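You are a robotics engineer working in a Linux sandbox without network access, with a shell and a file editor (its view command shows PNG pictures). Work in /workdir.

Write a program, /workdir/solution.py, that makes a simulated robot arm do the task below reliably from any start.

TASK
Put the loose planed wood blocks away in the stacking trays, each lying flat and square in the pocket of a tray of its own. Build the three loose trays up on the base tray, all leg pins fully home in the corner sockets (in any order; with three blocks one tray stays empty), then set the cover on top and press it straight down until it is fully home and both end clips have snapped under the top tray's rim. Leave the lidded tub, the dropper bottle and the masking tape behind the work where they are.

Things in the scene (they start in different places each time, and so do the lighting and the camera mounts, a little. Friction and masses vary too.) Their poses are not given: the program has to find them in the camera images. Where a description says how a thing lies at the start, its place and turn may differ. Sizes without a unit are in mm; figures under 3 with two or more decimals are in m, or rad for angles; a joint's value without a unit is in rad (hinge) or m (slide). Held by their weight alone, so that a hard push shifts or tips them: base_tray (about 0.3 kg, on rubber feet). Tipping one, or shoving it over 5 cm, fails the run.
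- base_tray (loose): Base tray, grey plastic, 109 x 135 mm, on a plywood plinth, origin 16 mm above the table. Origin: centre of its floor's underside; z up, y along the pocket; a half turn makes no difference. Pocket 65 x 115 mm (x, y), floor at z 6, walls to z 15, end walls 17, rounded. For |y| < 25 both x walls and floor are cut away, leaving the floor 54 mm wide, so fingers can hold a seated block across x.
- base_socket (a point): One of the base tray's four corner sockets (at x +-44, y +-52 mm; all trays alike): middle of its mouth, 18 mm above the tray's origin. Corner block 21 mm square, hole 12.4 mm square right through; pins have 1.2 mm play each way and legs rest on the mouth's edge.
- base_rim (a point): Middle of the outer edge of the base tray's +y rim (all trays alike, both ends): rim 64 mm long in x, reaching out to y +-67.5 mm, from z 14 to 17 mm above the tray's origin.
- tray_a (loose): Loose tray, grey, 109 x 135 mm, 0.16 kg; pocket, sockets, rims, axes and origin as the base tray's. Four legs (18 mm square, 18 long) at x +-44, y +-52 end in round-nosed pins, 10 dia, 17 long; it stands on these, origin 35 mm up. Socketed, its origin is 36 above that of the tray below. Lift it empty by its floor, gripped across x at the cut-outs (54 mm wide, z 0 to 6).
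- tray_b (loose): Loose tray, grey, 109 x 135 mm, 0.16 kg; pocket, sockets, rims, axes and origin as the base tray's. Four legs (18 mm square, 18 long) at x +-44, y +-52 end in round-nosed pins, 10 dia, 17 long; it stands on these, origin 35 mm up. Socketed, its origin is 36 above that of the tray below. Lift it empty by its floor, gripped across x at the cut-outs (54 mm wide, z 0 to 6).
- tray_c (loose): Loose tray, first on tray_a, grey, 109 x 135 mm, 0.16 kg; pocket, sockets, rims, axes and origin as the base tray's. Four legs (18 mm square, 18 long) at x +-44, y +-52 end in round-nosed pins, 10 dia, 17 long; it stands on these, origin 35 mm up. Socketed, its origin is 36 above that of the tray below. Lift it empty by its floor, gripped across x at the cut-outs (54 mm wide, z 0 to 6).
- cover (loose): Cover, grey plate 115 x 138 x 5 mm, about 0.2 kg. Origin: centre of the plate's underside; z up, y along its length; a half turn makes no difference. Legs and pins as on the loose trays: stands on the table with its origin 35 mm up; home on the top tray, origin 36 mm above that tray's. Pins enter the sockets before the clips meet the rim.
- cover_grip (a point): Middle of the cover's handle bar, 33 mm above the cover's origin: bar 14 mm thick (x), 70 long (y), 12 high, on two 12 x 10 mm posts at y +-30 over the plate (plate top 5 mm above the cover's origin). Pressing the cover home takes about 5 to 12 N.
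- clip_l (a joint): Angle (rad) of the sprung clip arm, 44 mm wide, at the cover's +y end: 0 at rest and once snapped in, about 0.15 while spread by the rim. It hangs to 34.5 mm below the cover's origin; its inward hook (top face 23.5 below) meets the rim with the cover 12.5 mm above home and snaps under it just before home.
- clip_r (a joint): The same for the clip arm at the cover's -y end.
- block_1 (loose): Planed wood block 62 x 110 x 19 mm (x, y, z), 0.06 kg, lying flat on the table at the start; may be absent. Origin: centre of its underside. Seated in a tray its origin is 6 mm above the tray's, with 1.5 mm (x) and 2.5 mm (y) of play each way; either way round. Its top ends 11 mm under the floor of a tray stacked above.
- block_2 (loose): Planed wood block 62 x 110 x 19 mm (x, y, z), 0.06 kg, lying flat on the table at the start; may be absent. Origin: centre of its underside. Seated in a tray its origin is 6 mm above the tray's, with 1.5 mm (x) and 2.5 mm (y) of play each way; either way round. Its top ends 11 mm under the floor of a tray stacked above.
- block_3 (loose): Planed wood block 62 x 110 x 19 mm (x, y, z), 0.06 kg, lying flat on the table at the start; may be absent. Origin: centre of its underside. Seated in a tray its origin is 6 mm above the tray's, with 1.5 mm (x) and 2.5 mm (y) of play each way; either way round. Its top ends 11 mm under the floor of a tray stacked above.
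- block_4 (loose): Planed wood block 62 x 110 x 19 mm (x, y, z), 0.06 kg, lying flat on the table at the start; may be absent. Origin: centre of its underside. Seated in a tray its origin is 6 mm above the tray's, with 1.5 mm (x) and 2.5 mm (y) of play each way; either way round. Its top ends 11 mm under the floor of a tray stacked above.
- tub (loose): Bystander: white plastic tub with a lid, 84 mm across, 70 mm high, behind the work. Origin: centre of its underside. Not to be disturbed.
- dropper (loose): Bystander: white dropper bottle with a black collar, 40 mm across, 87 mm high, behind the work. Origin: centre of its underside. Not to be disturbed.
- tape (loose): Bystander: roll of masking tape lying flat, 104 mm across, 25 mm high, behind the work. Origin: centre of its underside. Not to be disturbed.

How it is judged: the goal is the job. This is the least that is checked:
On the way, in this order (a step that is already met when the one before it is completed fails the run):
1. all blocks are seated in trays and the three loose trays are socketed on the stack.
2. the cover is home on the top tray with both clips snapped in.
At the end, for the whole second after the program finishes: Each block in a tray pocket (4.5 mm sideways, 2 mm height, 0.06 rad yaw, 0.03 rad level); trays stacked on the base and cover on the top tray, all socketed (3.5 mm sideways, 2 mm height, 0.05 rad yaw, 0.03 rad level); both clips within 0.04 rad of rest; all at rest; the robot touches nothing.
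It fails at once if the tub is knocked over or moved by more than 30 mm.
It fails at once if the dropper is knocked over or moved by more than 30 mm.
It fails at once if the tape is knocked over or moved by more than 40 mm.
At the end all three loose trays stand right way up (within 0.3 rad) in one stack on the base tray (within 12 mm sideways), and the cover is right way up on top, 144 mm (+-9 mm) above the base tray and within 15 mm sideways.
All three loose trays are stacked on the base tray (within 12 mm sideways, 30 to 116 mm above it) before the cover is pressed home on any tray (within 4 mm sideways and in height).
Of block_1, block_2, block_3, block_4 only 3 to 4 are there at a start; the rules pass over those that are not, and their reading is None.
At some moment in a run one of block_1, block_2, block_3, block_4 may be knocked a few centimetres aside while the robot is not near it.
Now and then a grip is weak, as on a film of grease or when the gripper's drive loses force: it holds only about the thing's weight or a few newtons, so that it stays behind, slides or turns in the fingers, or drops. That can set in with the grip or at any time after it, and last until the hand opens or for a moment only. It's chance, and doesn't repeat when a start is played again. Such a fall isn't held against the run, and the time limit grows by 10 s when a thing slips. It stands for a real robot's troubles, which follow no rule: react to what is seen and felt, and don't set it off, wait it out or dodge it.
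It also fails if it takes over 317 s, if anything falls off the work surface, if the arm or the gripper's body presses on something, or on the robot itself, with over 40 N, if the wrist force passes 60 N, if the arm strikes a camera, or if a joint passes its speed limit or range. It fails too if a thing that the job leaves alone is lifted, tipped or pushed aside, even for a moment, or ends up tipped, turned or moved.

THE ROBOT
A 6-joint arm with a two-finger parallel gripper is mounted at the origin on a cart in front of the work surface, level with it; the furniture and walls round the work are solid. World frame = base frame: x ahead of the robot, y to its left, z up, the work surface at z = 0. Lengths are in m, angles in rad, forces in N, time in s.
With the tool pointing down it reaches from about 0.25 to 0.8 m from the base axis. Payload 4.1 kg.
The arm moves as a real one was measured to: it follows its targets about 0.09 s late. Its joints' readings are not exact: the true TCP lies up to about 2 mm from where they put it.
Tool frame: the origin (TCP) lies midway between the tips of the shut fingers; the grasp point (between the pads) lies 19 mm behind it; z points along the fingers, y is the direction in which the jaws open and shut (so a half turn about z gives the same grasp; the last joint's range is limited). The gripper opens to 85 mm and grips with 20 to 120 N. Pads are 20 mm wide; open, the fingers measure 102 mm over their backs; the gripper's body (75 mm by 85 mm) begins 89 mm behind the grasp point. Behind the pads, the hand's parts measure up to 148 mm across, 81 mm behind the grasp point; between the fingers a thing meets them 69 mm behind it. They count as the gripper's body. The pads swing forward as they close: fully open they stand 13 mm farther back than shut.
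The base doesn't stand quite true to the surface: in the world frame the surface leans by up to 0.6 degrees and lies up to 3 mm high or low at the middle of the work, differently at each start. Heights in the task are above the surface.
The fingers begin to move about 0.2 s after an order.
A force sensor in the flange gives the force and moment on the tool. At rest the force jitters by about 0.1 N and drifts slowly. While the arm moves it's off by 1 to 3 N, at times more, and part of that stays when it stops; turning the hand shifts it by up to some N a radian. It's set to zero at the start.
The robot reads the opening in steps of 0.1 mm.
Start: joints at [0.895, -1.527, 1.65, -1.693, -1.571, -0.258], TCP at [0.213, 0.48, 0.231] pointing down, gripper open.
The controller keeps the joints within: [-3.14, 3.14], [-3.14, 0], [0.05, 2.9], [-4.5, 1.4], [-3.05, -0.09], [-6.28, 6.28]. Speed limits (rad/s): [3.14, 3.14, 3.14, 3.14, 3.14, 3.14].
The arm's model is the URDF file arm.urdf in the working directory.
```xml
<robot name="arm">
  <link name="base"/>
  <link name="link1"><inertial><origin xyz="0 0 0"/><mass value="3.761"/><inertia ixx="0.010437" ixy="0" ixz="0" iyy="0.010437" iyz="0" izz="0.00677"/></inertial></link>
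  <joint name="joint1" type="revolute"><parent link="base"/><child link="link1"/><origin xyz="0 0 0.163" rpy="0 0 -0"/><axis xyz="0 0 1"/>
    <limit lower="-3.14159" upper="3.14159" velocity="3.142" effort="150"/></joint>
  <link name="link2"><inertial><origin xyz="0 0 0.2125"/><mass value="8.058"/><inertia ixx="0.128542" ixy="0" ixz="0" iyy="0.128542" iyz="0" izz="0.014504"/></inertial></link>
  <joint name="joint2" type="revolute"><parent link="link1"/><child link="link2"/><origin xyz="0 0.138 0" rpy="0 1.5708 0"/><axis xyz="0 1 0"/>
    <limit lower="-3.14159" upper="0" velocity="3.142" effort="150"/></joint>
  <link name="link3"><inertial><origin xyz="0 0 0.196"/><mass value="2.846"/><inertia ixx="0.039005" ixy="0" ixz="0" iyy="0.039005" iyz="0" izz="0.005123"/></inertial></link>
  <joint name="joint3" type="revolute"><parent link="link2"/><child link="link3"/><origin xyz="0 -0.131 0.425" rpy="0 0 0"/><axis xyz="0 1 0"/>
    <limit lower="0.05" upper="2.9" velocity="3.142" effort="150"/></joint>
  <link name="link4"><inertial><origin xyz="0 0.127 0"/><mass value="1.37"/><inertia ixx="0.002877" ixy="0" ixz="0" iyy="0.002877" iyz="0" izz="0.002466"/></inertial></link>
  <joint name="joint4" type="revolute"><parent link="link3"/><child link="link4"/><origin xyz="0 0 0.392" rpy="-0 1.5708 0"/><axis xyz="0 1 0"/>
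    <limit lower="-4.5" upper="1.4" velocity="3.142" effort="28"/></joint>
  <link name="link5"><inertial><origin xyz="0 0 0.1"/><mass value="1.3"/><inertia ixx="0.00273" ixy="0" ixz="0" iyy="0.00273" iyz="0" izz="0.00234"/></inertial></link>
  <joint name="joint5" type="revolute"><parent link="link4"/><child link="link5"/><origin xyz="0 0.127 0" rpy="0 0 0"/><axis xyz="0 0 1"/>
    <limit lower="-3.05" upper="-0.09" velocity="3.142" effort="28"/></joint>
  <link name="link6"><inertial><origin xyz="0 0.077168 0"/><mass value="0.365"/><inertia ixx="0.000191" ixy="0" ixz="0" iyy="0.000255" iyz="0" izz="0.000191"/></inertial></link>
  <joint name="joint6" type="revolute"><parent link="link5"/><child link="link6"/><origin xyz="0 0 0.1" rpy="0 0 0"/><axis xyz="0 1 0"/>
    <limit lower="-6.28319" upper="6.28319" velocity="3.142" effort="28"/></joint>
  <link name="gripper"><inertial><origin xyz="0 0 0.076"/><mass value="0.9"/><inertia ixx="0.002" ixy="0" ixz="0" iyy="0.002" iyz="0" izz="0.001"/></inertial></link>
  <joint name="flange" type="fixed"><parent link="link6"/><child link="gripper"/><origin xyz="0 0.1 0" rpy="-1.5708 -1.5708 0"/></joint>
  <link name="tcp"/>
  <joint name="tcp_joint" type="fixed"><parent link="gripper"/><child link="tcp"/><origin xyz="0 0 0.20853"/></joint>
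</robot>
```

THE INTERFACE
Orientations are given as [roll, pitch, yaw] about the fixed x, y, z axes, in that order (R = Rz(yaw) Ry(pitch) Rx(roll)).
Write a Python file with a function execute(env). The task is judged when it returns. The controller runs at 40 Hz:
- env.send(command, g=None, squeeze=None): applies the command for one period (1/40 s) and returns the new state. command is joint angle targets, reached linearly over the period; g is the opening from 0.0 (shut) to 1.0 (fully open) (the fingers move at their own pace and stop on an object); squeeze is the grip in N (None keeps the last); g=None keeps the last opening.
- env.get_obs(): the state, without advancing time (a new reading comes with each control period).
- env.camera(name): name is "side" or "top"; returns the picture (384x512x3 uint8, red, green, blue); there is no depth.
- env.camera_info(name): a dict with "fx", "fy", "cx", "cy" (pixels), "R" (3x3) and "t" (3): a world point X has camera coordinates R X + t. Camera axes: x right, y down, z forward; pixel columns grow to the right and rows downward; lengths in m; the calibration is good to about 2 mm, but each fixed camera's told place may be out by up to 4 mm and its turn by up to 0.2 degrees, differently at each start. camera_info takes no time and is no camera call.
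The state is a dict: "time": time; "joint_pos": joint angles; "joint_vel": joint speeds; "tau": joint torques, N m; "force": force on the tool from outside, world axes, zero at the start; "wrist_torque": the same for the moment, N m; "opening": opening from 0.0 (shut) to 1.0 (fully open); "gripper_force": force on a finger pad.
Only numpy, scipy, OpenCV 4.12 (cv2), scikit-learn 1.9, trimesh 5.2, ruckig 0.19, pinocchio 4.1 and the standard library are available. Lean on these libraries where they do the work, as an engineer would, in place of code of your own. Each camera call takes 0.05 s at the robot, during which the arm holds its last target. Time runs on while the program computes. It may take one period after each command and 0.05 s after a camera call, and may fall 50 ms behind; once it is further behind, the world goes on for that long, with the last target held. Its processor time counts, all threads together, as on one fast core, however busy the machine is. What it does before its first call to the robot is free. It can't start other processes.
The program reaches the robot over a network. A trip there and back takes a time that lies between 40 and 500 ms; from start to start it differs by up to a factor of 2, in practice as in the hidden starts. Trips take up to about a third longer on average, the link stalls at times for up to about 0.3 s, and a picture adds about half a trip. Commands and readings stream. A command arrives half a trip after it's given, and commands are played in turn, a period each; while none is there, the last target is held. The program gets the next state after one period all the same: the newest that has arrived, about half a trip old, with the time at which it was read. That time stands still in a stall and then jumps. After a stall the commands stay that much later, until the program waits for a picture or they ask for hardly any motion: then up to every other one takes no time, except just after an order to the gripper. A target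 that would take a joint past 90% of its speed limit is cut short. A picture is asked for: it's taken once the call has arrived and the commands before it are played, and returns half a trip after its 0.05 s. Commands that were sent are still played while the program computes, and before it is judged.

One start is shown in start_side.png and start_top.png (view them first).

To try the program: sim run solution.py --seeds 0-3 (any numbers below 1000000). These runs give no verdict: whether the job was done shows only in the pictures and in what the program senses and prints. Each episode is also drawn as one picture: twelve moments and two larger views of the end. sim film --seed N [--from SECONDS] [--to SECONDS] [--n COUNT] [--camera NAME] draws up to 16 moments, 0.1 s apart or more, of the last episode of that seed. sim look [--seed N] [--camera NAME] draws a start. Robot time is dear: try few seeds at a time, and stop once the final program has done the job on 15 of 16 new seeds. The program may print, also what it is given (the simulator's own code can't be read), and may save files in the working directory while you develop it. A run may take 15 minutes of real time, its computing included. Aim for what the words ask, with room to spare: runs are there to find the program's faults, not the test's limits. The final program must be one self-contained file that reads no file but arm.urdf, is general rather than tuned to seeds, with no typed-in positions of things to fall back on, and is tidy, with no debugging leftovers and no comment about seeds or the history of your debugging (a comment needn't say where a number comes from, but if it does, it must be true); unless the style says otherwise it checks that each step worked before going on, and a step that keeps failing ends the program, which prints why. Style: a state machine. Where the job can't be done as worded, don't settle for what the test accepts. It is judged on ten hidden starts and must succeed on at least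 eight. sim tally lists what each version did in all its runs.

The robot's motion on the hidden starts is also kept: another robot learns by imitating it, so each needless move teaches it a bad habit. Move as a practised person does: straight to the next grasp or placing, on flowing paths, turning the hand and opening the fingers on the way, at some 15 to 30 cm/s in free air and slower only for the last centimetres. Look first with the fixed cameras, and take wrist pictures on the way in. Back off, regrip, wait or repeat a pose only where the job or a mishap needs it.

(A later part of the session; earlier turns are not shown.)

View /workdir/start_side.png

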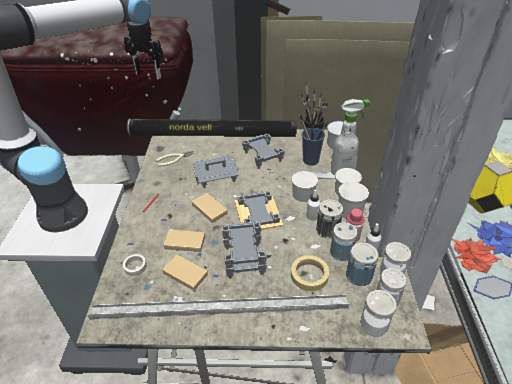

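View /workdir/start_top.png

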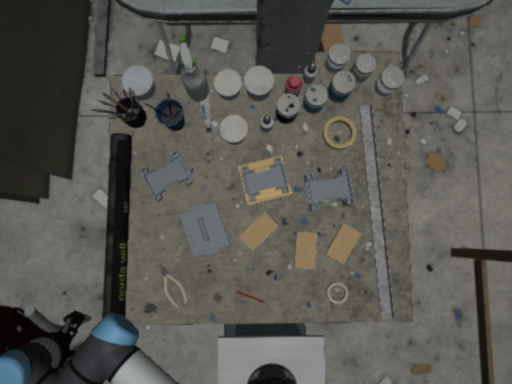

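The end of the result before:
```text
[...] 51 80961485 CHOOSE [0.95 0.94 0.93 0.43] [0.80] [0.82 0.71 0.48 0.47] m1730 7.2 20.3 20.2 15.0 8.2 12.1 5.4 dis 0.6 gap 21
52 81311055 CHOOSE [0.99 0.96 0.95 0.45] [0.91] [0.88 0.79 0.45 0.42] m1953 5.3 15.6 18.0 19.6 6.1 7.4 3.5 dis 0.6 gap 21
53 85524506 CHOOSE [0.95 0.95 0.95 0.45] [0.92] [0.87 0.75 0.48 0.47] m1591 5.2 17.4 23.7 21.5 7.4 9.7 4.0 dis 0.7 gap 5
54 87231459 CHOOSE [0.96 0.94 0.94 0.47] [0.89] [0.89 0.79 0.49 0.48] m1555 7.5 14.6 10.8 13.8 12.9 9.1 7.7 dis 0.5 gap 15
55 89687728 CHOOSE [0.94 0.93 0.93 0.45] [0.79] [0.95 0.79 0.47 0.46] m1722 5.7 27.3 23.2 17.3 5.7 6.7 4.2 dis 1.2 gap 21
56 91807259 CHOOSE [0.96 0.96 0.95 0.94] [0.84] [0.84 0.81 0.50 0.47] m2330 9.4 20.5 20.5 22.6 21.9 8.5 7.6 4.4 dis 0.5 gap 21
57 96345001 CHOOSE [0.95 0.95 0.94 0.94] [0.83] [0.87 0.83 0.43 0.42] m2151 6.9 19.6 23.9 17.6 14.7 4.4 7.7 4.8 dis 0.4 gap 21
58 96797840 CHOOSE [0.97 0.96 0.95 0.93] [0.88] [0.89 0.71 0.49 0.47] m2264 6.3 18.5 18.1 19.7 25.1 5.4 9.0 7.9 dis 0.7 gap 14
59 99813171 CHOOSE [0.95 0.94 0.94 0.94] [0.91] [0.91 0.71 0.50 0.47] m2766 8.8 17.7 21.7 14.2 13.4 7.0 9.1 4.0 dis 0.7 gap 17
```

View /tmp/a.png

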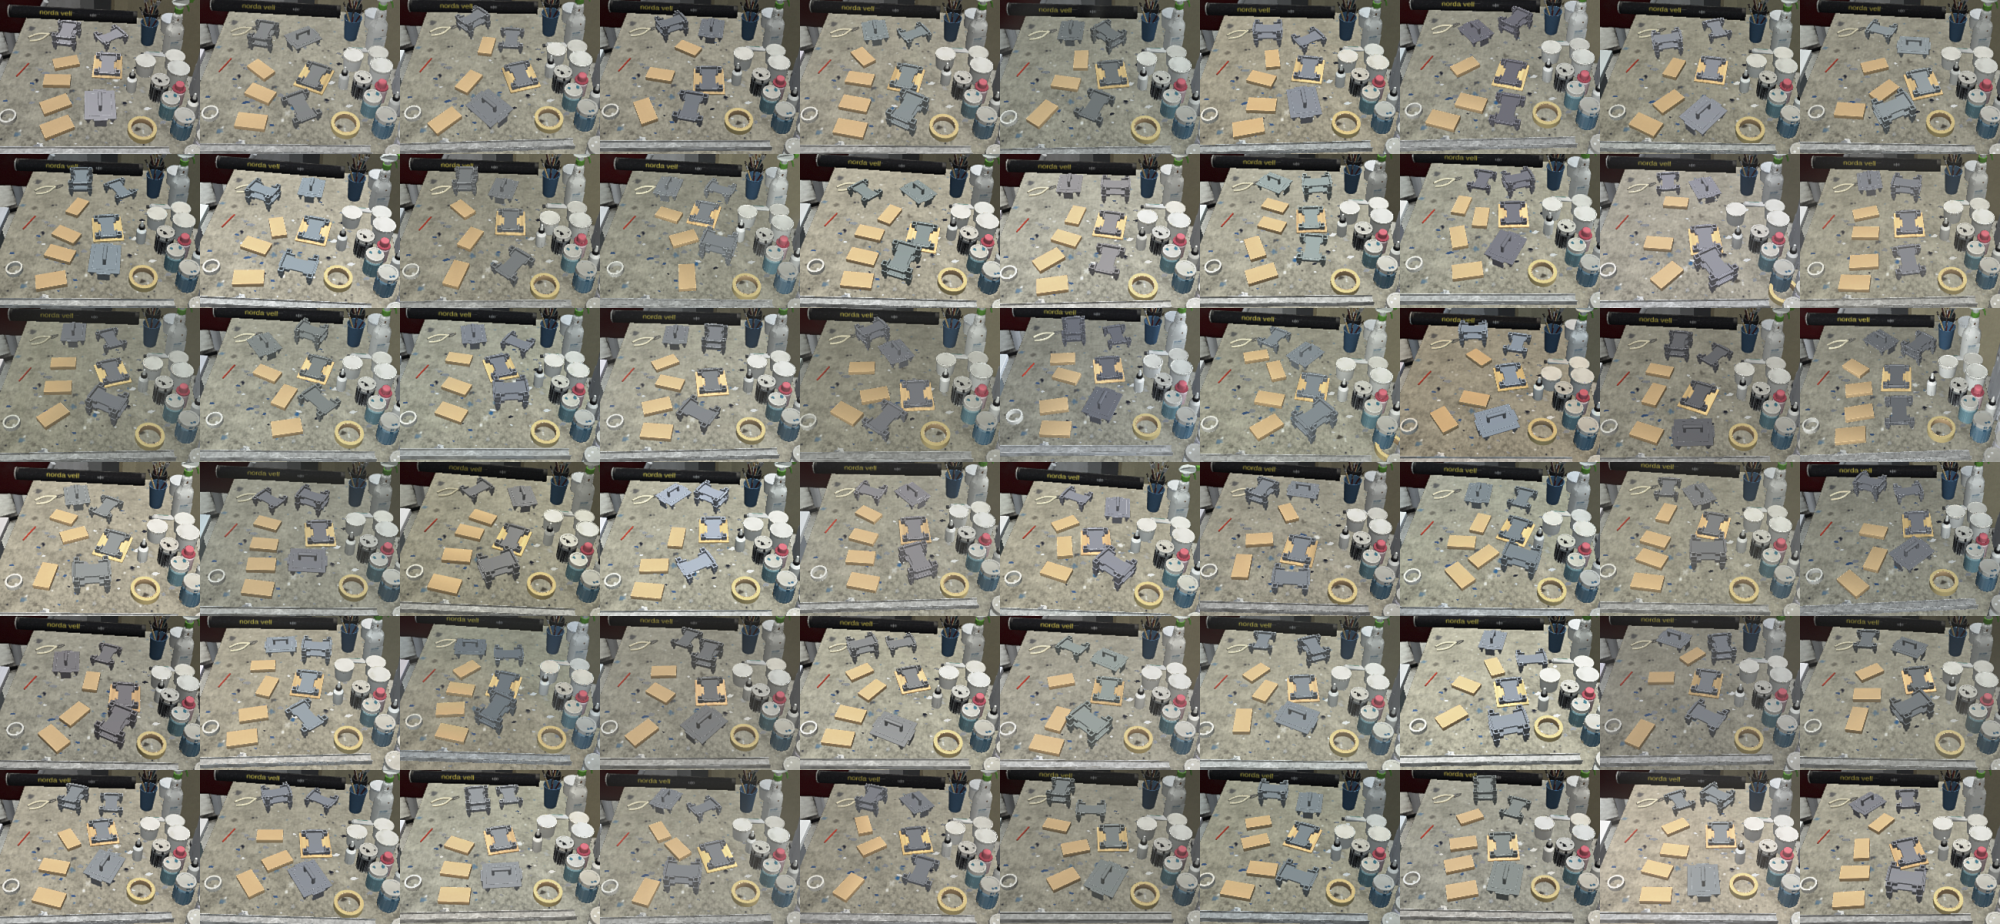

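```bash
cd /workdir && wc -l solution.py && sed -n 1,760p solution.py
```

```bash
cd /workdir && cat dev/t6b.py dev/ed.py dev/rp.py; ls data | head -30; sim tally
```

```text
1470 solution.py
"""Pack wood blocks into stacking trays, stack the trays and clip the cover on.

Parts are located by rendering box models of them and comparing with the pictures. The two
cameras are first made to agree with each other on the parts they both see. Each carried part
is measured again just above its seat, so that camera and arm errors cancel, and is lowered
under a force guard. The state machine is the class Job.
"""
import copy
import itertools
from collections import deque
from dataclasses import dataclass
from enum import Enum, auto

import cv2
import numpy as np
import pinocchio as pin
import ruckig
from scipy.optimize import least_squares, linear_sum_assignment
from scipy.spatial import Delaunay

cv2.setNumThreads(1)

MM = 1e-3
DT = 1 / 40
FULL_OPENING = 85 * MM


class Failure(Exception):
    """The job cannot be finished; the message says why."""


# ---------------------------------------------------------------------------------- poses

def pose(x=0., y=0., z=0., yaw=0.):
    return nudged(np.eye(4), [x, y, z, 0, 0, yaw])


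def nudged(T, twist):
    """T shifted by twist[:3] and turned about its own origin by twist[3:], in world axes."""
    twist = np.asarray(twist, float)
    out = T.copy()
    out[:3, :3] = pin.exp3(twist[3:]) @ T[:3, :3]
    out[:3, 3] += twist[:3]
    return out


def offset(T, T0):
    """The twist that nudges T0 to T."""
    return np.r_[T[:3, 3] - T0[:3, 3], pin.log3(T[:3, :3] @ T0[:3, :3].T)]


def raised(T, height):
    return pose(z=height) @ T


def apply(T, points):
    return points @ T[:3, :3].T + T[:3, 3]


def yaw_of(T):
    return np.arctan2(T[1, 0], T[0, 0])


def facing(T, other):
    """T or its half turn, whichever is nearer to the other pose."""
    return T if T[:3, 0] @ other[:3, 0] >= 0 else T @ pose(yaw=np.pi)


def misfit(T, T0):
    """Size of each component of T's offset from T0, in T0's axes, half turns apart."""
    return np.abs(offset(np.linalg.inv(T0) @ facing(T, T0), np.eye(4)))


def near(T, T0, tolerance):
    return (misfit(T, T0) < tolerance).all()


def spread(T, sigmas):
    """Covariance, in world axes, of a twist with these deviations in the axes of T."""
    turn = np.kron(np.eye(2), T[:3, :3])
    return turn @ np.diag(np.square(sigmas)) @ turn.T


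# --------------------------------------------------------------------------------- shapes

PLASTIC, ROUNDED, WOOD, PLYWOOD, ROBOT = range(5)
CORNERS = np.array(list(itertools.product((0, 3), (1, 4), (2, 5))))


def boxes(material, *spans):
    """Rows (low corner, high corner, material) from spans in mm, mirrored in x and in y."""
    rows = set()
    for (x0, x1, y0, y1, z0, z1), sx, sy in itertools.product(spans, (MM, -MM), (MM, -MM)):
        xs, ys = sorted((sx * x0, sx * x1)), sorted((sy * y0, sy * y1))
        rows.add((xs[0], ys[0], z0 * MM, xs[1], ys[1], z1 * MM, material))
    return np.array(sorted(rows))


def corners(shape):
    return shape[:, CORNERS].reshape(-1, 3)


def face_points(shape, column):
    """Points about 8 mm apart on the low (column 2) or high (column 5) z face of each box."""
    def row(a, b):
        return np.linspace(a, b, int((b - a) / (8 * MM)) + 2)
    return np.array([(x, y, b[column]) for b in shape
                     for x in row(b[0], b[3]) for y in row(b[1], b[4])])


def pad_retreat(opening):
    """How far the fingertips stand behind the TCP at this opening."""
    return 13 * MM * (max(opening - 10 * MM, 0) / (FULL_OPENING - 10 * MM)) ** 2.2


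def grip_pose(y, z):
    """The TCP in a part's frame, pointing down with the jaws across the part's x axis."""
    return np.array([[0, 1, 0, 0], [1, 0, 0, y], [0, 0, -1, z], [0, 0, 0, 1.]])


def hand_shape(opening):
    half, tip = opening / 2 / MM, -pad_retreat(opening) / MM
    return boxes(ROBOT, (-11, 11, half, half + 8.5, tip - 50, tip),
                 (-14, 14, half - 2, half + 16, tip - 66, tip - 50),
                 (-19, 19, half - 10, half + 31.5, tip - 95, tip - 66),
                 (-19, 19, -68, 68, -140, -100), (-30, 30, -43, 43, -135, -108),
                 (-38, 38, -43, 43, -209, -135))


# Boxes stand in for parts with rounded edges, so some are a little under the nominal size.
FRAME = np.vstack([
    boxes(PLASTIC, (-27, 27, -25, 25, 0, 6), (-32.5, 32.5, 25, 57.5, 0, 6),
          (-32, 32, 62, 67.5, 14, 17),
          (33.5, 37.8, 41.5, 62.5, 0, 18), (50.2, 54.5, 41.5, 62.5, 0, 18),
          (37.8, 50.2, 41.5, 45.8, 0, 18), (37.8, 50.2, 58.2, 62.5, 0, 18)),
    boxes(ROUNDED, (32.5, 37.5, 25, 57.5, 0, 14.5), (-33.5, 33.5, 57.5, 62, 0, 17))])
LEGS = boxes(PLASTIC, (35.5, 52.5, 43.5, 60.5, -18, 0), (40.3, 47.7, 48.3, 55.7, -33, -18))
LINK_SHAPES = {name: np.array([[*np.multiply(box, MM), ROBOT]]) for name, box in {
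    'link2': (-65, -70, -65, 65, 70, 490), 'link3': (-50, -60, -60, 50, 55, 440),
    'link4': (-45, 50, -62, 45, 172, 55), 'link5': (-45, -45, 50, 45, 45, 145),
    'link6': (-42, -62, -42, 42, 100, 42)}.items()}
TRAY_PITCH = 36 * MM
CLIP_TRAVEL = 12.5 * MM     # height of the cover above home when its clips meet the rim
HANDLE_TOP = 39 * MM


@dataclass(eq=False)
class Kind:
    name: str
    shape: np.ndarray
    rest: float          # height of the origin when it stands on the table
    face: float          # height of its broad top face above the origin
    width: float = 0.    # size between the fingers
    tips: float = 0.     # height of the gripping fingertips above the origin
    seat: float = 0.     # height of the origin, when seated, above that of the tray below
    entry: float = 0.    # height above the seat at which it meets that tray
    squeeze: float = 30.

    def __post_init__(self):
        self.top_points = face_points(self.shape[self.shape[:, 5] > 0], 5)
        self.half_size = self.shape[:, 3:5].max(0)


BLOCK = Kind('block', boxes(WOOD, (-31, 31, -54.8, 54.8, .8, 18)), rest=0., face=19 * MM,
             width=62 * MM, tips=5 * MM, seat=6 * MM, entry=11 * MM)
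TRAY = Kind('tray', np.vstack([FRAME, LEGS]), rest=35 * MM, face=6 * MM,
            width=54 * MM, tips=-6 * MM, seat=TRAY_PITCH, entry=17 * MM)
COVER = Kind('cover',
             np.vstack([LEGS, boxes(ROUNDED, (-6.4, 6.4, -34.7, 34.7, 28, 37.2)),
                        boxes(PLASTIC, (-57, 57, -69.3, 69.3, .6, 3.4), (-5.4, 5.4, 25, 34, 3, 28),
                              (-21.8, 21.8, 69, 74.9, -31.2, 3.6))]),
             rest=35 * MM, face=5 * MM, width=14 * MM, tips=15 * MM, seat=TRAY_PITCH,
             entry=17 * MM, squeeze=45.)
BASE = Kind('base tray',
            np.vstack([FRAME, boxes(PLASTIC, (37, 51, 45, 59, 0, 1)),
                       boxes(PLYWOOD, (-62.5, 62.5, -70, 70, -12, -5.5))]),
            rest=16 * MM, face=6 * MM)
TRAY_PAIR = Kind('pair of trays',
                 np.vstack([TRAY.shape, TRAY.shape - TRAY_PITCH * np.array([0, 0, 1, 0, 0, 1, 0])]),
                 rest=TRAY.rest + TRAY_PITCH, face=-5 * MM)


@dataclass(eq=False)
class Part:
    kind: Kind
    T: np.ndarray
    fallen: bool = False    # found off the table or aslant, and so known less well

    @property
    def body(self):
        return self.kind.shape, self.T

    @property
    def outline(self):
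        return apply(self.T, corners(self.kind.shape))

    def gap(self, points):
        """Least distance of the points from this part and the space under it."""
        shape = self.kind.shape
        local = apply(np.linalg.inv(self.T), points)[:, None]
        beside = np.maximum(shape[:, :2] - local[..., :2], local[..., :2] - shape[:, 3:5])
        return np.maximum(beside.max(-1), local[..., 2] - shape[:, 5]).min()


# ------------------------------------------------------------------- rendering and fitting

IMAGE_SIZE = np.array([512, 384])
SHADES = 1 + 3 * (ROBOT + 1)    # background, then the x, y and z faces of each material
SIDE_SHADE = .47                # usual brightness of a side face relative to a top face
COLOUR_SCALE = 15.              # colour error at which a pixel begins to count as an outlier
PIXEL_NOISE = 25.
MIN_VISIBLE = .3
# Gain per unit of cost that confirms a part at rest, a part with one clear explanation, and
# a part that could be mistaken for something else.
SOME_GAIN, CLEAR_GAIN, FIRM_GAIN = .5, 1.5, 3.


class Camera:
    def __init__(self, name, info):
        self.name = name
        self.f = np.array([info['fx'], info['fy']])
        self.c = np.array([info['cx'], info['cy']])
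        self.R = np.array(info['R'])
        self.centre = -self.R.T @ np.array(info['t'])
        self.blur = {'top': .72, 'side': .58}[name]
        self.plate = None       # the picture as it would be without the parts
        self.guessed = None     # where the plate has not been seen yet
        self.unsure = None      # where it is guessed, and may be clutter rather than table

    def corrected(self, twist):
        out = copy.copy(self)
        out.centre, out.R = self.centre + twist[:3], pin.exp3(twist[3:]) @ self.R
        return out

    def project(self, points):
        p = (points - self.centre) @ self.R.T
        return p[..., :2] / p[..., 2:] * self.f + self.c

    def slide(self, point, z):
        """The point at height z on the line of sight through the given point."""
        ray = point - self.centre
        return self.centre + ray * (z - self.centre[2]) / ray[2]

    def window(self, bodies, margin):
        uv = self.project(np.vstack([apply(T, corners(shape)) for shape, T in bodies]))
        low = np.clip(np.floor(uv.min(0)) - margin, 0, IMAGE_SIZE - 4).astype(int)
        return low, np.clip(np.ceil(uv.max(0)) + margin + 1, low + 4, IMAGE_SIZE).astype(int)

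    def shades(self, bodies):
        """Whole-picture map of the shade that the bodies show in each pixel."""
        return Canvas(self, np.zeros(2, int), IMAGE_SIZE, 1).render(bodies)[1]

    def hidden(self, bodies, margin):
        return cv2.dilate(self.shades(bodies), np.ones((2 * margin + 1,) * 2)) > 0

    def guess_plate(self, image, bodies, margin):
        """Take the plate from a picture, painting over the bodies with the table's colour."""
        self.guessed = self.hidden(bodies, margin)
        smooth = np.float32(cv2.medianBlur(image, 5))
        around_them = (cv2.dilate(np.uint8(self.guessed), np.ones((15, 15))) > 0) & ~self.guessed
        light = smooth.mean(-1)
        clutter = (np.abs(light / np.median(light[around_them]) - 1) > .3) & ~self.guessed
        table = np.float32(~self.guessed & ~clutter)[..., None].repeat(3, -1)
        total, weight = (cv2.blur(a, (11, 11)) + .01 * cv2.blur(a, (91, 91))
                         for a in (smooth * table, table))
        self.plate = np.where(self.guessed[..., None], total / (weight + 1e-9), image)
        clutter = cv2.morphologyEx(np.uint8(clutter), cv2.MORPH_OPEN, np.ones((5, 5)))
        self.unsure = self.guessed & (cv2.dilate(clutter, np.ones((2 * margin + 9,) * 2)) > 0)

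    def improve_plate(self, image, bodies):
        """Replace guessed pixels with those that this picture shows bare."""
        bare = self.guessed & ~self.hidden(bodies, 4)
        self.plate[bare] = image[bare]
        self.guessed &= ~bare
        self.unsure &= ~bare


@dataclass
class View:
    """A picture, and the bodies of the robot when it was taken."""
    camera: Camera
    image: np.ndarray
    robot: list


class Canvas:
    """Ray caster for a window of a camera's picture, with `fine` samples per pixel each way."""

    def __init__(self, camera, low, high, fine):
        self.camera, self.low, self.fine = camera, low, fine
        self.size = tuple(high - low)
        self.crop = np.s_[low[1]:high[1], low[0]:high[0]]
        x, y = ((low[i] - .5 + (np.arange(self.size[i] * fine) + .5) / fine - camera.c[i])
                / camera.f[i] for i in (0, 1))
        R = camera.R[..., None, None]
        self.rays = np.float32(R[0] * x + R[1] * y[:, None] + R[2])

    def render(self, bodies, onto=None):
        """Depth and shade of every sample."""
        size = self.rays.shape[1:]
        depth, shade = ((np.full(size, 9, np.float32), np.zeros(size, np.uint8))
                        if onto is None else (a.copy() for a in onto))
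        for shape, T in bodies:
            uv = (self.camera.project(apply(T, shape[:, CORNERS])) - self.low + .5) * self.fine
            low = np.maximum(uv.min(1).astype(int) - 1, 0)
            high = np.minimum(uv.max(1).astype(int) + 2, size[::-1])
            in_window = np.flatnonzero((high > low).all(1))
            if not len(in_window):
                continue
            eye = (self.camera.centre - T[:3, 3]) @ T[:3, :3]
            inverse = 1 / (np.tensordot(np.float32(T[:3, :3].T), self.rays, 1) + 1e-12)
            planes = np.float32(shape[:, :6] - np.tile(eye, 2))[..., None, None]
            for i in in_window:
                patch = np.s_[..., low[i, 1]:high[i, 1], low[i, 0]:high[i, 0]]
                a, b = planes[i, :3] * inverse[patch], planes[i, 3:] * inverse[patch]
                entries = np.minimum(a, b)
                entry = entries.max(0)
                hit = (entry < np.maximum(a, b).min(0)) & (entry < depth[patch])
                np.copyto(depth[patch], entry, where=hit)
                face = np.maximum(entries[1] == entry, np.uint8(2) * (entries[2] == entry))
                np.copyto(shade[patch], face + np.uint8(1 + 3 * shape[i, 6]), where=hit)
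        return depth, shade

    def pixels(self, samples, blur):
        coarse = cv2.resize(np.float32(samples), self.size, interpolation=cv2.INTER_AREA)
        return cv2.GaussianBlur(coarse, (0, 0), blur)


class Match:
    """Compares a picture with a rigid group of bodies drawn among the other bodies.

    After `compare`, `cost` says how much of the picture is left unexplained around the group,
    and `gain` how much more that would be without the group.
    """

    def __init__(self, view, bodies, others, fine=3, margin=7):
        camera = view.camera
        self.members = [(shape, np.linalg.inv(bodies[0][1]) @ T) for shape, T in bodies]
        self.canvas = canvas = Canvas(camera, *camera.window(bodies, margin), fine)
        self.image, self.plate = np.float32(view.image[canvas.crop]), camera.plate[canvas.crop]
        self.fine_plate = cv2.resize(self.plate, None, fx=fine, fy=fine)
        self.scene = canvas.render(others + view.robot)
        alone = canvas.render(bodies)[0]
        self.visible = (alone < self.scene[0]).sum() / max((alone < 9).sum(), 1)
        self.cost = self.gain = 0.

    def compare(self, T, soften=0.):
        """Normal equations for the twist that improves T, the pose of the first body."""
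        canvas = self.canvas
        depth, shade = canvas.render([(s, T @ rel) for s, rel in self.members], self.scene)
        own = depth < self.scene[0]
        blur = np.hypot(canvas.camera.blur, soften)
        image, plate = (cv2.GaussianBlur(a, (0, 0), soften) if soften else a
                        for a in (self.image, self.plate))
        used = ((cv2.dilate(canvas.pixels(own, blur), np.ones((3, 3))) > .05)
< truncated lines 357-454 >
...lass
class Trial:
    """One of several rival fits."""
    T: np.ndarray
    matches: list

    @property
    def gain(self):
        return sum(match.gain for match in self.matches)


# ---------------------------------------------------------------------------- coarse search

CELL = 4 * MM
GRID = np.stack(np.meshgrid(np.arange(.2, .8, CELL), np.arange(-.4, .5, CELL), indexing='ij'), -1)
YAWS = np.linspace(0, np.pi, 24, endpoint=False)


def stencil(shape, yaw):
    """Filter that responds to the shape's plan: its inside less a ring around it."""
    axis = np.arange(-26, 27) * CELL
    p = np.stack(np.meshgrid(axis, axis, indexing='ij'), -1) @ pose(yaw=yaw)[:2, :2]
    gap = np.maximum(shape[:, None, None, :2] - p, p - shape[:, None, None, 3:5]).max(-1).min(0)
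    inside, ring = gap < 0, (gap > 2 * MM) & (gap < 14 * MM)
    return np.float32(inside / inside.sum() - ring / ring.sum())


STENCILS = {kind: [stencil(kind.shape, yaw) for yaw in YAWS] for kind in (BLOCK, TRAY, COVER)}


def plan_view(camera, image, z):
    uv = camera.project(np.dstack([GRID, np.full(GRID.shape[:2], z)]))
    return cv2.remap(np.float32(image), np.float32(uv), None, cv2.INTER_LINEAR)


def colour_cues(camera, image):
    """How much each pixel looks like wood and like grey plastic, judged against the table."""
    smooth = cv2.GaussianBlur(np.float32(image), (0, 0), .6) + 1
    light = smooth.mean(-1)
    warmth = (smooth[..., 0] - smooth[..., 2]) / light
    middle = np.s_[30:-30, 40:-40]
    warmth -= np.median(plan_view(camera, warmth, 0)[middle])
    light /= np.median(plan_view(camera, light, 0)[middle])
    wood = np.clip((warmth - .12) / .1, 0, 1) * np.clip((light - .85) / .15, 0, 1)
    cool = np.clip((-warmth - .02) / .05, 0, 1)
    dark = np.clip((.8 - light) / .2, 0, 1) * (warmth < .1)
    return wood, np.maximum(cool, dark) * (light > .25) * (light < 1.45)


class Response:
    """A stencil's best score and turn at every place of a plan view."""

    def __init__(self, plan, kind):
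        scores = np.stack([cv2.filter2D(plan, -1, s, borderType=cv2.BORDER_REPLICATE)
                           for s in STENCILS[kind]])
        self.score, self.yaw = scores.max(0), YAWS[scores.argmax(0)]

    def best(self, where):
        cell = np.unravel_index(np.where(where, self.score, -9).argmax(), self.score.shape)
        return self.score[cell], GRID[cell], self.yaw[cell]

    def peaks(self, count, apart, where=True):
        found = []
        for _ in range(count):
            found.append(self.best(where))
            where = where & ~around(found[-1][1], apart)
        return found


def around(xy, radius):
    return np.linalg.norm(GRID - xy, axis=-1) < radius


# ---------------------------------------------------------------------------------- scene

SEAT_TOLERANCE = np.array([4 * MM, 4.5 * MM, 4 * MM, .05, .06, .06])
COVER_TOLERANCE = np.array([4 * MM, 5 * MM, 15 * MM, .15, .08, .06])    # resting on its clips
SLANTS = (0, 0), (.3, 0), (-.3, 0), (0, .3), (0, -.3)
CRUISE_HEIGHT = 90 * MM     # clears the bystanders
CRUISE_MARGIN = 13 * MM


class Scene:
    """Where the table and the parts are, in the frame on which the two cameras agree."""

    def __init__(self, views):
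        self.plane = np.zeros(3)    # table height = plane . (1, x, y)
        self.parts = self._detect(*views)
        self._calibrate(views)
        for pair in [part for part in self.parts if part.kind is TRAY_PAIR]:
            pair.kind = TRAY
            self.parts.append(Part(TRAY, pair.T @ pose(z=-TRAY_PITCH)))
        self.base = next(part for part in self.parts if part.kind is BASE)
        self.start_places = [part.T for part in self.parts if part is not self.base]
        fingers = apply(grip_pose(0, 0), corners(boxes(ROBOT, (-20, 20, 0, 58, 0, 0))))
        self.work_area = Delaunay(np.vstack([[*part.outline, *apply(part.T, fingers)]
                                             for part in self.parts])[:, :2])

    def standing(self, kind, T):
        """The pose of this kind of part standing on the table at the place and turn of T."""
        x, y = T[:2, 3]
        level = pose(x, y, self.plane @ [1, x, y] + kind.rest, yaw_of(T))
        return nudged(level, [0, 0, 0, self.plane[2], -self.plane[1], 0])

    def bodies(self, but=()):
        return [part.body for part in self.parts if part not in but]

    # Survey

    @staticmethod
    def _detect(top, side):
        """Rough poses from the top picture; the side picture tells the grey parts apart."""
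        wood, grey = colour_cues(top.camera, top.image)
        peaks = Response(plan_view(top.camera, wood, BLOCK.face), BLOCK).peaks(4, .05)
        parts = [Part(BLOCK, pose(*xy, 0, yaw)) for score, xy, yaw in peaks if score > .6]
        if len(parts) < 3:
            raise Failure(f'only {len(parts)} blocks can be seen')
        on_plinth = plan_view(top.camera, grey - wood, BASE.rest + BASE.face)
        _, base_xy, yaw = Response(on_plinth, TRAY).best(True)
        parts.append(Part(BASE, pose(*base_xy, BASE.rest, yaw)))

        level = TRAY.rest + TRAY.face
        light = plan_view(top.camera, top.image.mean(-1), level)
        light /= np.median(light[around(base_xy, .02)])
        plan = plan_view(top.camera, grey, level) * (light > .55) * (light < 1.5)
        trays, covers = Response(plan, TRAY), Response(plan, COVER)
        free = ~around(base_xy, .1)
        peaks = covers.peaks(1, .1, free)
        peaks += trays.peaks(5, .1, free & ~around(peaks[0][1], .1))
        peaks = peaks[:3] + [peak for peak in peaks[3:] if peak[0] > .8 * peaks[2][0]]
        places = []
        for _, place, _ in peaks:
            options = []
            for kind, response in (TRAY, trays), (TRAY_PAIR, trays), (COVER, covers):
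                _, xy, yaw = response.best(around(place, .04))
                x, y, _ = top.camera.slide(np.r_[xy, level], kind.rest + kind.face)
                options.append(Part(kind, pose(x, y, kind.rest, yaw)))
            places.append(options)
        known = [part.body for part in parts]
        for view in top, side:
            view.camera.guess_plate(view.image, known + [p.body for ps in places for p in ps], 4)

        def evidence(part):
            matches = [Match(view, [part.body], known, fine=2) for view in (top, side)]
            for match in matches:
                fit([match], part.T, sliding(part.T, .02, .3), COARSE)
            return sum(match.gain for match in matches)

        rows, columns = linear_sum_assignment(
            [[evidence(part) for part in options] for options in places], maximize=True)
        return parts + [places[i][j] for i, j in zip(rows, columns)]

    def _fit_each(self, view):
        """The parts as this camera alone places them on a true table."""
        parts = [copy.copy(part) for part in self.parts]
        for softenings, fine in (COARSE, 2), ((.5, 0., 0., 0.), 3):
            for part in parts:
                match = Match(view, [part.body], [p.body for p in parts if p is not part], fine)
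                part.T = fit([match], part.T, sliding(part.T, .02, .3), softenings)
            view.camera.guess_plate(view.image, [part.body for part in parts], 2)
        return parts

    def _calibrate(self, views):
        """Bundle adjustment of both camera poses, the table plane and the parts' places."""
        fits = [self._fit_each(view) for view in views]
        centres = [np.array([apply(p.T, np.r_[0, 0, p.kind.face]) for p in ps]) for ps in fits]
        seen = [view.camera.project(points) for view, points in zip(views, centres)]
        middle = centres[0][:, :2].mean(0)
        sigmas = np.r_[np.tile([2 * MM] * 3 + [.0015] * 3, 2), 1.8 * MM, .005, .005]

        def residuals(x):
            xy = x[15:].reshape(-1, 2)
            points = np.c_[xy, centres[0][:, 2] + x[12] + (xy - middle) @ x[13:15]]
            pixels = np.ravel([view.camera.corrected(twist).project(points) - uv for
                               view, twist, uv in zip(views, x[:12].reshape(2, 6), seen)]) / .1
            return np.r_[pixels / (1 + (pixels / 3) ** 2) ** .25, x[:15] / sigmas]

        x = least_squares(residuals, np.r_[np.zeros(15), centres[0][:, :2].ravel()], x_scale=MM).x
        self.plane = np.r_[x[12] - middle @ x[13:15], x[13:15]]
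        for view, twist in zip(views, x[:12].reshape(2, 6)):
            view.camera = view.camera.corrected(twist)
        for part, xy, *estimates in zip(self.parts, x[15:].reshape(-1, 2), *fits):
            yaw = np.angle(sum(np.exp(1j * yaw_of(p.T)) for p in estimates))
            part.T = self.standing(part.kind, pose(*xy, 0, yaw))

    # The stack

    def stack(self):
        """The base tray and the parts seated on it, from the bottom up."""
        members, tray = [self.base], self.base
        while tray:
            seated = [part for part in self.parts if part not in members and
                      near(part.T, tray.T @ pose(z=part.kind.seat),
                           COVER_TOLERANCE if part.kind is COVER else SEAT_TOLERANCE)]
            members += sorted(seated, key=lambda part: part.kind.seat)
            tray = next((part for part in seated if part.kind is TRAY), None)
        return members

    def top_tray(self):
        return [part for part in self.stack() if part.kind in (BASE, TRAY)][-1]

    def loose(self):
        stack = self.stack()
        return [part for part in self.parts if part not in stack]

    def burden(self, part):
        """The loose part that lies on or over this one, if any."""
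        points = apply(part.T, part.kind.top_points)
        return next((p for p in self.loose() if p is not part and p.gap(points) < -3 * MM), None)

    def exposed(self):
        """The top of the stack and the loose parts that have nothing on them."""
        return self.stack()[-1:] + [part for part in self.loose() if not self.burden(part)]

    def seat(self, kind, near):
        """Where the next part of this kind goes, turned the nearer way round."""
        return facing(self.top_tray().T @ pose(z=kind.seat), near)

    # Following the parts

    def _matches(self, views, parts, absent, fine=3, margin=7):
        others = self.bodies(but=[*parts, *absent])
        matches = [Match(view, [p.body for p in parts], others, fine, margin) for view in views]
        return [match for match in matches if match.visible > MIN_VISIBLE]

    def visibility(self, camera, robot, part):
        view = View(camera, camera.plate, robot)
        return Match(view, [part.body], self.bodies(but=[part]), fine=1).visible

    def check(self, views, parts, absent=()):
        """Refine the poses of the parts that can be seen; return those that are not there."""
        missing = []
        for part in parts:
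            matches = self._matches(views, [part], [*absent, *missing])
            if matches:
                T = fit(matches, part.T, sliding(part.T, 3 * MM, .05), (1.5, *FINE))
                if agree(matches, SOME_GAIN) and misfit(T, part.T)[:2].max() < 8 * MM:
                    part.T = T
                else:
                    missing.append(part)
        return missing

    def follow_stack(self, views, absent):
        """Allow for the whole stack having been shoved."""
        stack = [part for part in self.stack() if part not in absent]
        matches = self._matches(views, stack, absent, fine=2, margin=12)
        T = fit(matches, self.base.T, sliding(self.base.T, .02, .2), (3., 3., *COARSE, 0.))
        if agree(matches, CLEAR_GAIN):
            shove = T @ np.linalg.inv(self.base.T)
            for part in stack:
                part.T = shove @ part.T

    def _guesses(self, part, view, others, lifts):
        """Poses at which the picture shows more of the part's colour than is accounted for."""
        camera, kind = view.camera, part.kind
        cue = 0 if kind is BLOCK else 1
        materials = (WOOD, PLYWOOD, ROBOT) if kind is BLOCK else (PLASTIC, ROUNDED, ROBOT)
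        shown = (camera.shades(others + view.robot).astype(int) - 1) // 3
        expected = np.where(shown < 0, colour_cues(camera, camera.plate)[cue],
                            np.isin(shown, materials))
        evidence = np.where(shown == ROBOT, .5,
                            colour_cues(camera, view.image)[cue] * (1 - .5 * expected))
        level = kind.rest + kind.face
        for _, xy, yaw in Response(plan_view(camera, evidence, level), kind).peaks(3, .03):
            for lift in lifts:
                x, y, _ = camera.slide(np.r_[xy, level], level + lift)
                yield raised(self.standing(kind, pose(x, y, 0, yaw)), lift)

    def _isolated(self, part, T, camera):
        """Whether a part seen at T on the table could not instead be lying on another part."""
        footprint = apply(T, part.kind.top_points * [1, 1, 0])
        sight = [camera.slide(T[:3, 3], T[2, 3] + lift) for lift in np.arange(0, .2, .01)]
        return self.nearest(np.vstack([footprint, sight]), [part])[0] > 0

    def find(self, part, views, absent, anywhere):
        """Search for a part: near its old pose, on the table or, if `anywhere`, at any slant."""
        kind, others = part.kind, self.bodies(but=[part, *absent])
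        free = np.diag(np.square([.03] * 3 + [.4] * 3))

        def best(starts, prior, softenings, fine, count=1):
            trials = []
            for T in starts:
                matches = self._matches(views, [Part(kind, T)], [part, *absent], fine, 10)
                T = fit(matches, T, sliding(T, .03, .5) if prior is None else prior, softenings)
                trials.append(Trial(T, matches))
            return sorted(trials, key=lambda trial: -trial.gain)[:count]

        starts = [part.T, self.standing(kind, part.T)]
        starts += [T for view in views for T in self._guesses(part, view, others, [0.])]
        rough, = best(starts, None, (3., *COARSE), 1)
        found, = best([rough.T], None, (1., *FINE), 3)
        if anywhere:
            lifts = np.arange(0, self.top_tray().T[2, 3] + .04, .015)
            starts = [found.T, self.seat(kind, part.T),
                      *self._guesses(part, views[0], others, lifts)]
            likely = [trial.T for trial in best(starts, free, (3., 3., *COARSE), 1, 3)]
            starts = [nudged(T, [0, 0, 0, *slant, 0]) for T in likely for slant in SLANTS]
            if kind is not BLOCK:
                starts += [T @ pose(z=kind.face) @ np.diag([-1, 1, -1, 1]) for T in likely]
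            slanted, = best([best(starts, free, 2 * COARSE, 2)[0].T], free, 2 * FINE, 3)
            if slanted.gain > found.gain and not near(slanted.T, found.T, SEAT_TOLERANCE / 2):
                found = slanted
            believed = agree(found.matches, CLEAR_GAIN)
            if believed and found.T[2, 2] < .7:
                raise Failure(f'the {kind.name} has fallen over and cannot be righted')
        else:
            believed = agree(found.matches, FIRM_GAIN) and (
                near(found.T, part.T, SEAT_TOLERANCE)
```

```text
exec(open('dev/t6.py').read().split('op=S.Resp')[0])
from multiprocessing import Pool
L=[]
oa=S.agree
def ag(ms,l): L.append('%.1f'%(sum(m.gain for m in ms)/sum(m.cost for m in ms))); return oa(ms,l)
S.agree=ag
ol=S.linear_sum_assignment
def ls(a,maximize):
    r,c=ol(a,maximize); a=np.array(a); best=a[r,c].sum(); alt=[]
    for i,j in zip(r,c):
        b=a.copy(); b[i,j]=-9999; r2,c2=ol(b,True); alt.append(best-b[r2,c2].sum())
    L.append('m%.0f'%min(alt)); return r,c
S.linear_sum_assignment=ls
op=S.Response.peaks
def pk(s,*a):
    r=op(s,*a); L.append('['+' '.join('%.2f'%x[0] for x in r[-4 if len(r)==4 else 0:][:4])+']'); return r
S.Response.peaks=pk
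def one(f):
    L.clear(); j=Job(Env(pickle.load(open(f,'rb'))))
    try:
        st=j.survey(); j.choose(); V=[j.look(n) for n in j.cameras]; w=[]
        for part in j.scene.exposed():
            R=[fit([Match(v,[part.body],j.scene.bodies([part]))],part.T,sliding(part.T,.01,.1),FINE) for v in V]; w.append(np.abs(offset(*R)[:2]).max()*1e3)
        return f[-12:-4],st.name,' '.join(L),'dis %.1f'%max(w),'gap',min(round(max(j.best_grasp([p]).gap,-1)*1e3) for p in j.scene.exposed()[1:])
    except Failure as e: return f,'FAIL',e,L
F=sorted(glob.glob('data/cx_*.pkl'))
with Pool(4) as pool:
    for i,r in enumerate(pool.map(one,F)): print(i,*r)
T=[cv2.resize(pickle.load(open(f,'rb'))['side'][0][110:310,120:380,::-1],(200,154),interpolation=cv2.INTER_AREA) for f in F]
cv2.imwrite('/tmp/a.png',np.vstack([np.hstack(T[i:i+10]) for i in range(0,60,10)]))
def edit(*pairs,path='/workdir/solution.py'):
    s=open(path).read()
    for a,b in pairs:
        assert s.count(a)==1,(s.count(a),a)
        s=s.replace(a,b)
    open(path,'w').write(s)
def between(a,b,new,path='/workdir/solution.py'):
    s=open(path).read(); i=s.index(a); j=s.index(b,i)
    open(path,'w').write(s[:i]+new+s[j:])
import sys,pickle; sys.path.insert(0,'.')
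from solution import *
import solution as S
np.set_printoptions(precision=1,suppress=True,linewidth=200)
KINDS={k.name:k for k in(BLOCK,TRAY,COVER,BASE)}
class Replay:
    def __init__(s,f): s.d=pickle.load(open(f,'rb')); s.i=0; s.o=s.d['pics'][0][2]
    def get_obs(s): return s.o
    def camera_info(s,n): return s.d['info'][n]
    def camera(s,n):
        nn,im,s.o,k=s.d['pics'][s.i]; assert nn==n; s.i+=1; s.job.arm.q=s.d['log'][k-1][0] if k else s.job.arm.q; return im
def load(f):
    e=Replay(f); j=e.job=Job(e); j.survey(); return e,j
def restore(e,j,rec):
    n,parts,pi,e.i,j.arm.bias,j.in_hand,j.picked_at,j.bias.covariance,j.arm.q=rec[:9]
    j.arm.bias=j.arm.bias.copy()
    j.scene.parts=[Part(KINDS[k],T) for k,T in parts]; j.scene.base=[p for p in j.scene.parts if p.kind is BASE][0]
    j.grasp=Grasp(j.scene.parts[pi],None,0,0,None)
def signed(T,T0): return offset(np.linalg.inv(T0)@facing(T,T0),np.eye(4))*1e3
def overlay(v,bodies,centre,r=45,z=6):
    u=v.camera.project(centre).astype(int); cv=Canvas(v.camera,np.maximum(u-r,0),np.maximum(u-r,0)+2*r,z); sh=cv.render(bodies)[1]
    t=cv2.resize(v.image[cv.crop][...,::-1],None,fx=z,fy=z,interpolation=cv2.INTER_CUBIC); t0=t.copy()
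    t[cv2.Canny(sh*60,20,40)>0]=(0,0,255)
    return np.hstack([t0,t,cv2.resize(v.camera.plate[cv.crop][...,::-1],None,fx=z,fy=z).astype(np.uint8)])
c0.pkl
c1.pkl
c10.pkl
c11.pkl
c12.pkl
c13.pkl
c14.pkl
c15.pkl
c16.pkl
c17.pkl
c18.pkl
c19.pkl
c2.pkl
c3.pkl
c4.pkl
c5.pkl
c6.pkl
c7.pkl
c8.pkl
c9.pkl
cx_101334346.pkl
cx_105691735.pkl
cx_106725087.pkl
cx_109568910.pkl
cx_111536778.pkl
cx_115915098.pkl
cx_116829268.pkl
cx_119208019.pkl
cx_121142358.pkl
cx_125045088.pkl
versions 1-1: 2 runs
version 2, dev/cap.py: 18 runs, on seeds 2-19; peak wrist force 0 N, highest fall 0 mm, largest shift of a thing to be left alone 0 mm
version 3, dev/probe.py: 1 runs, on seeds 0; peak wrist force 62 N, highest fall 0 mm, largest shift of a thing to be left alone 0 mm
version 4, dev/probe.py: 1 runs, on seeds 0; peak wrist force 20 N, highest fall 6 mm, largest shift of a thing to be left alone 0 mm
version 5, dev/dbg.py: 1 runs, on seeds 0; peak wrist force 63 N, highest fall 0 mm, largest shift of a thing to be left alone 0 mm
version 6, dev/dbg.py: 2 runs, on seeds 1-2; peak wrist force 68 N, highest fall 4 mm, largest shift of a thing to be left alone 0 mm
version 7, dev/dbg.py: 1 runs, on seeds 2; peak wrist force 30 N, highest fall 0 mm, largest shift of a thing to be left alone 0 mm
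version 8, dev/dbg.py: 4 runs, on seeds 3-6; peak wrist force 32 N, highest fall 89 mm, largest shift of a thing to be left alone 0 mm
version 9, dev/drop.py: 7 runs, on seeds 7-10,17-19; peak wrist force 60 N, highest fall 85 mm, largest shift of a thing to be left alone 0 mm
version 10, dev/dbg.py: 4 runs, on seeds 11-14; peak wrist force 36 N, highest fall 0 mm, largest shift of a thing to be left alone 0 mm
version 11, dev/fault.py: 3 runs, on seeds 15-16; peak wrist force 61 N, highest fall 1 mm, largest shift of a thing to be left alone 0 mm
version 12, dev/drop.py: 3 runs, on seeds 19-21; peak wrist force 42 N, highest fall 93 mm, largest shift of a thing to be left alone 0 mm
version 13, dev/cap.py: 60 runs, on seeds 20-79; peak wrist force 0 N, highest fall 0 mm, largest shift of a thing to be left alone 0 mm
The program as it stands hasn't run.
```

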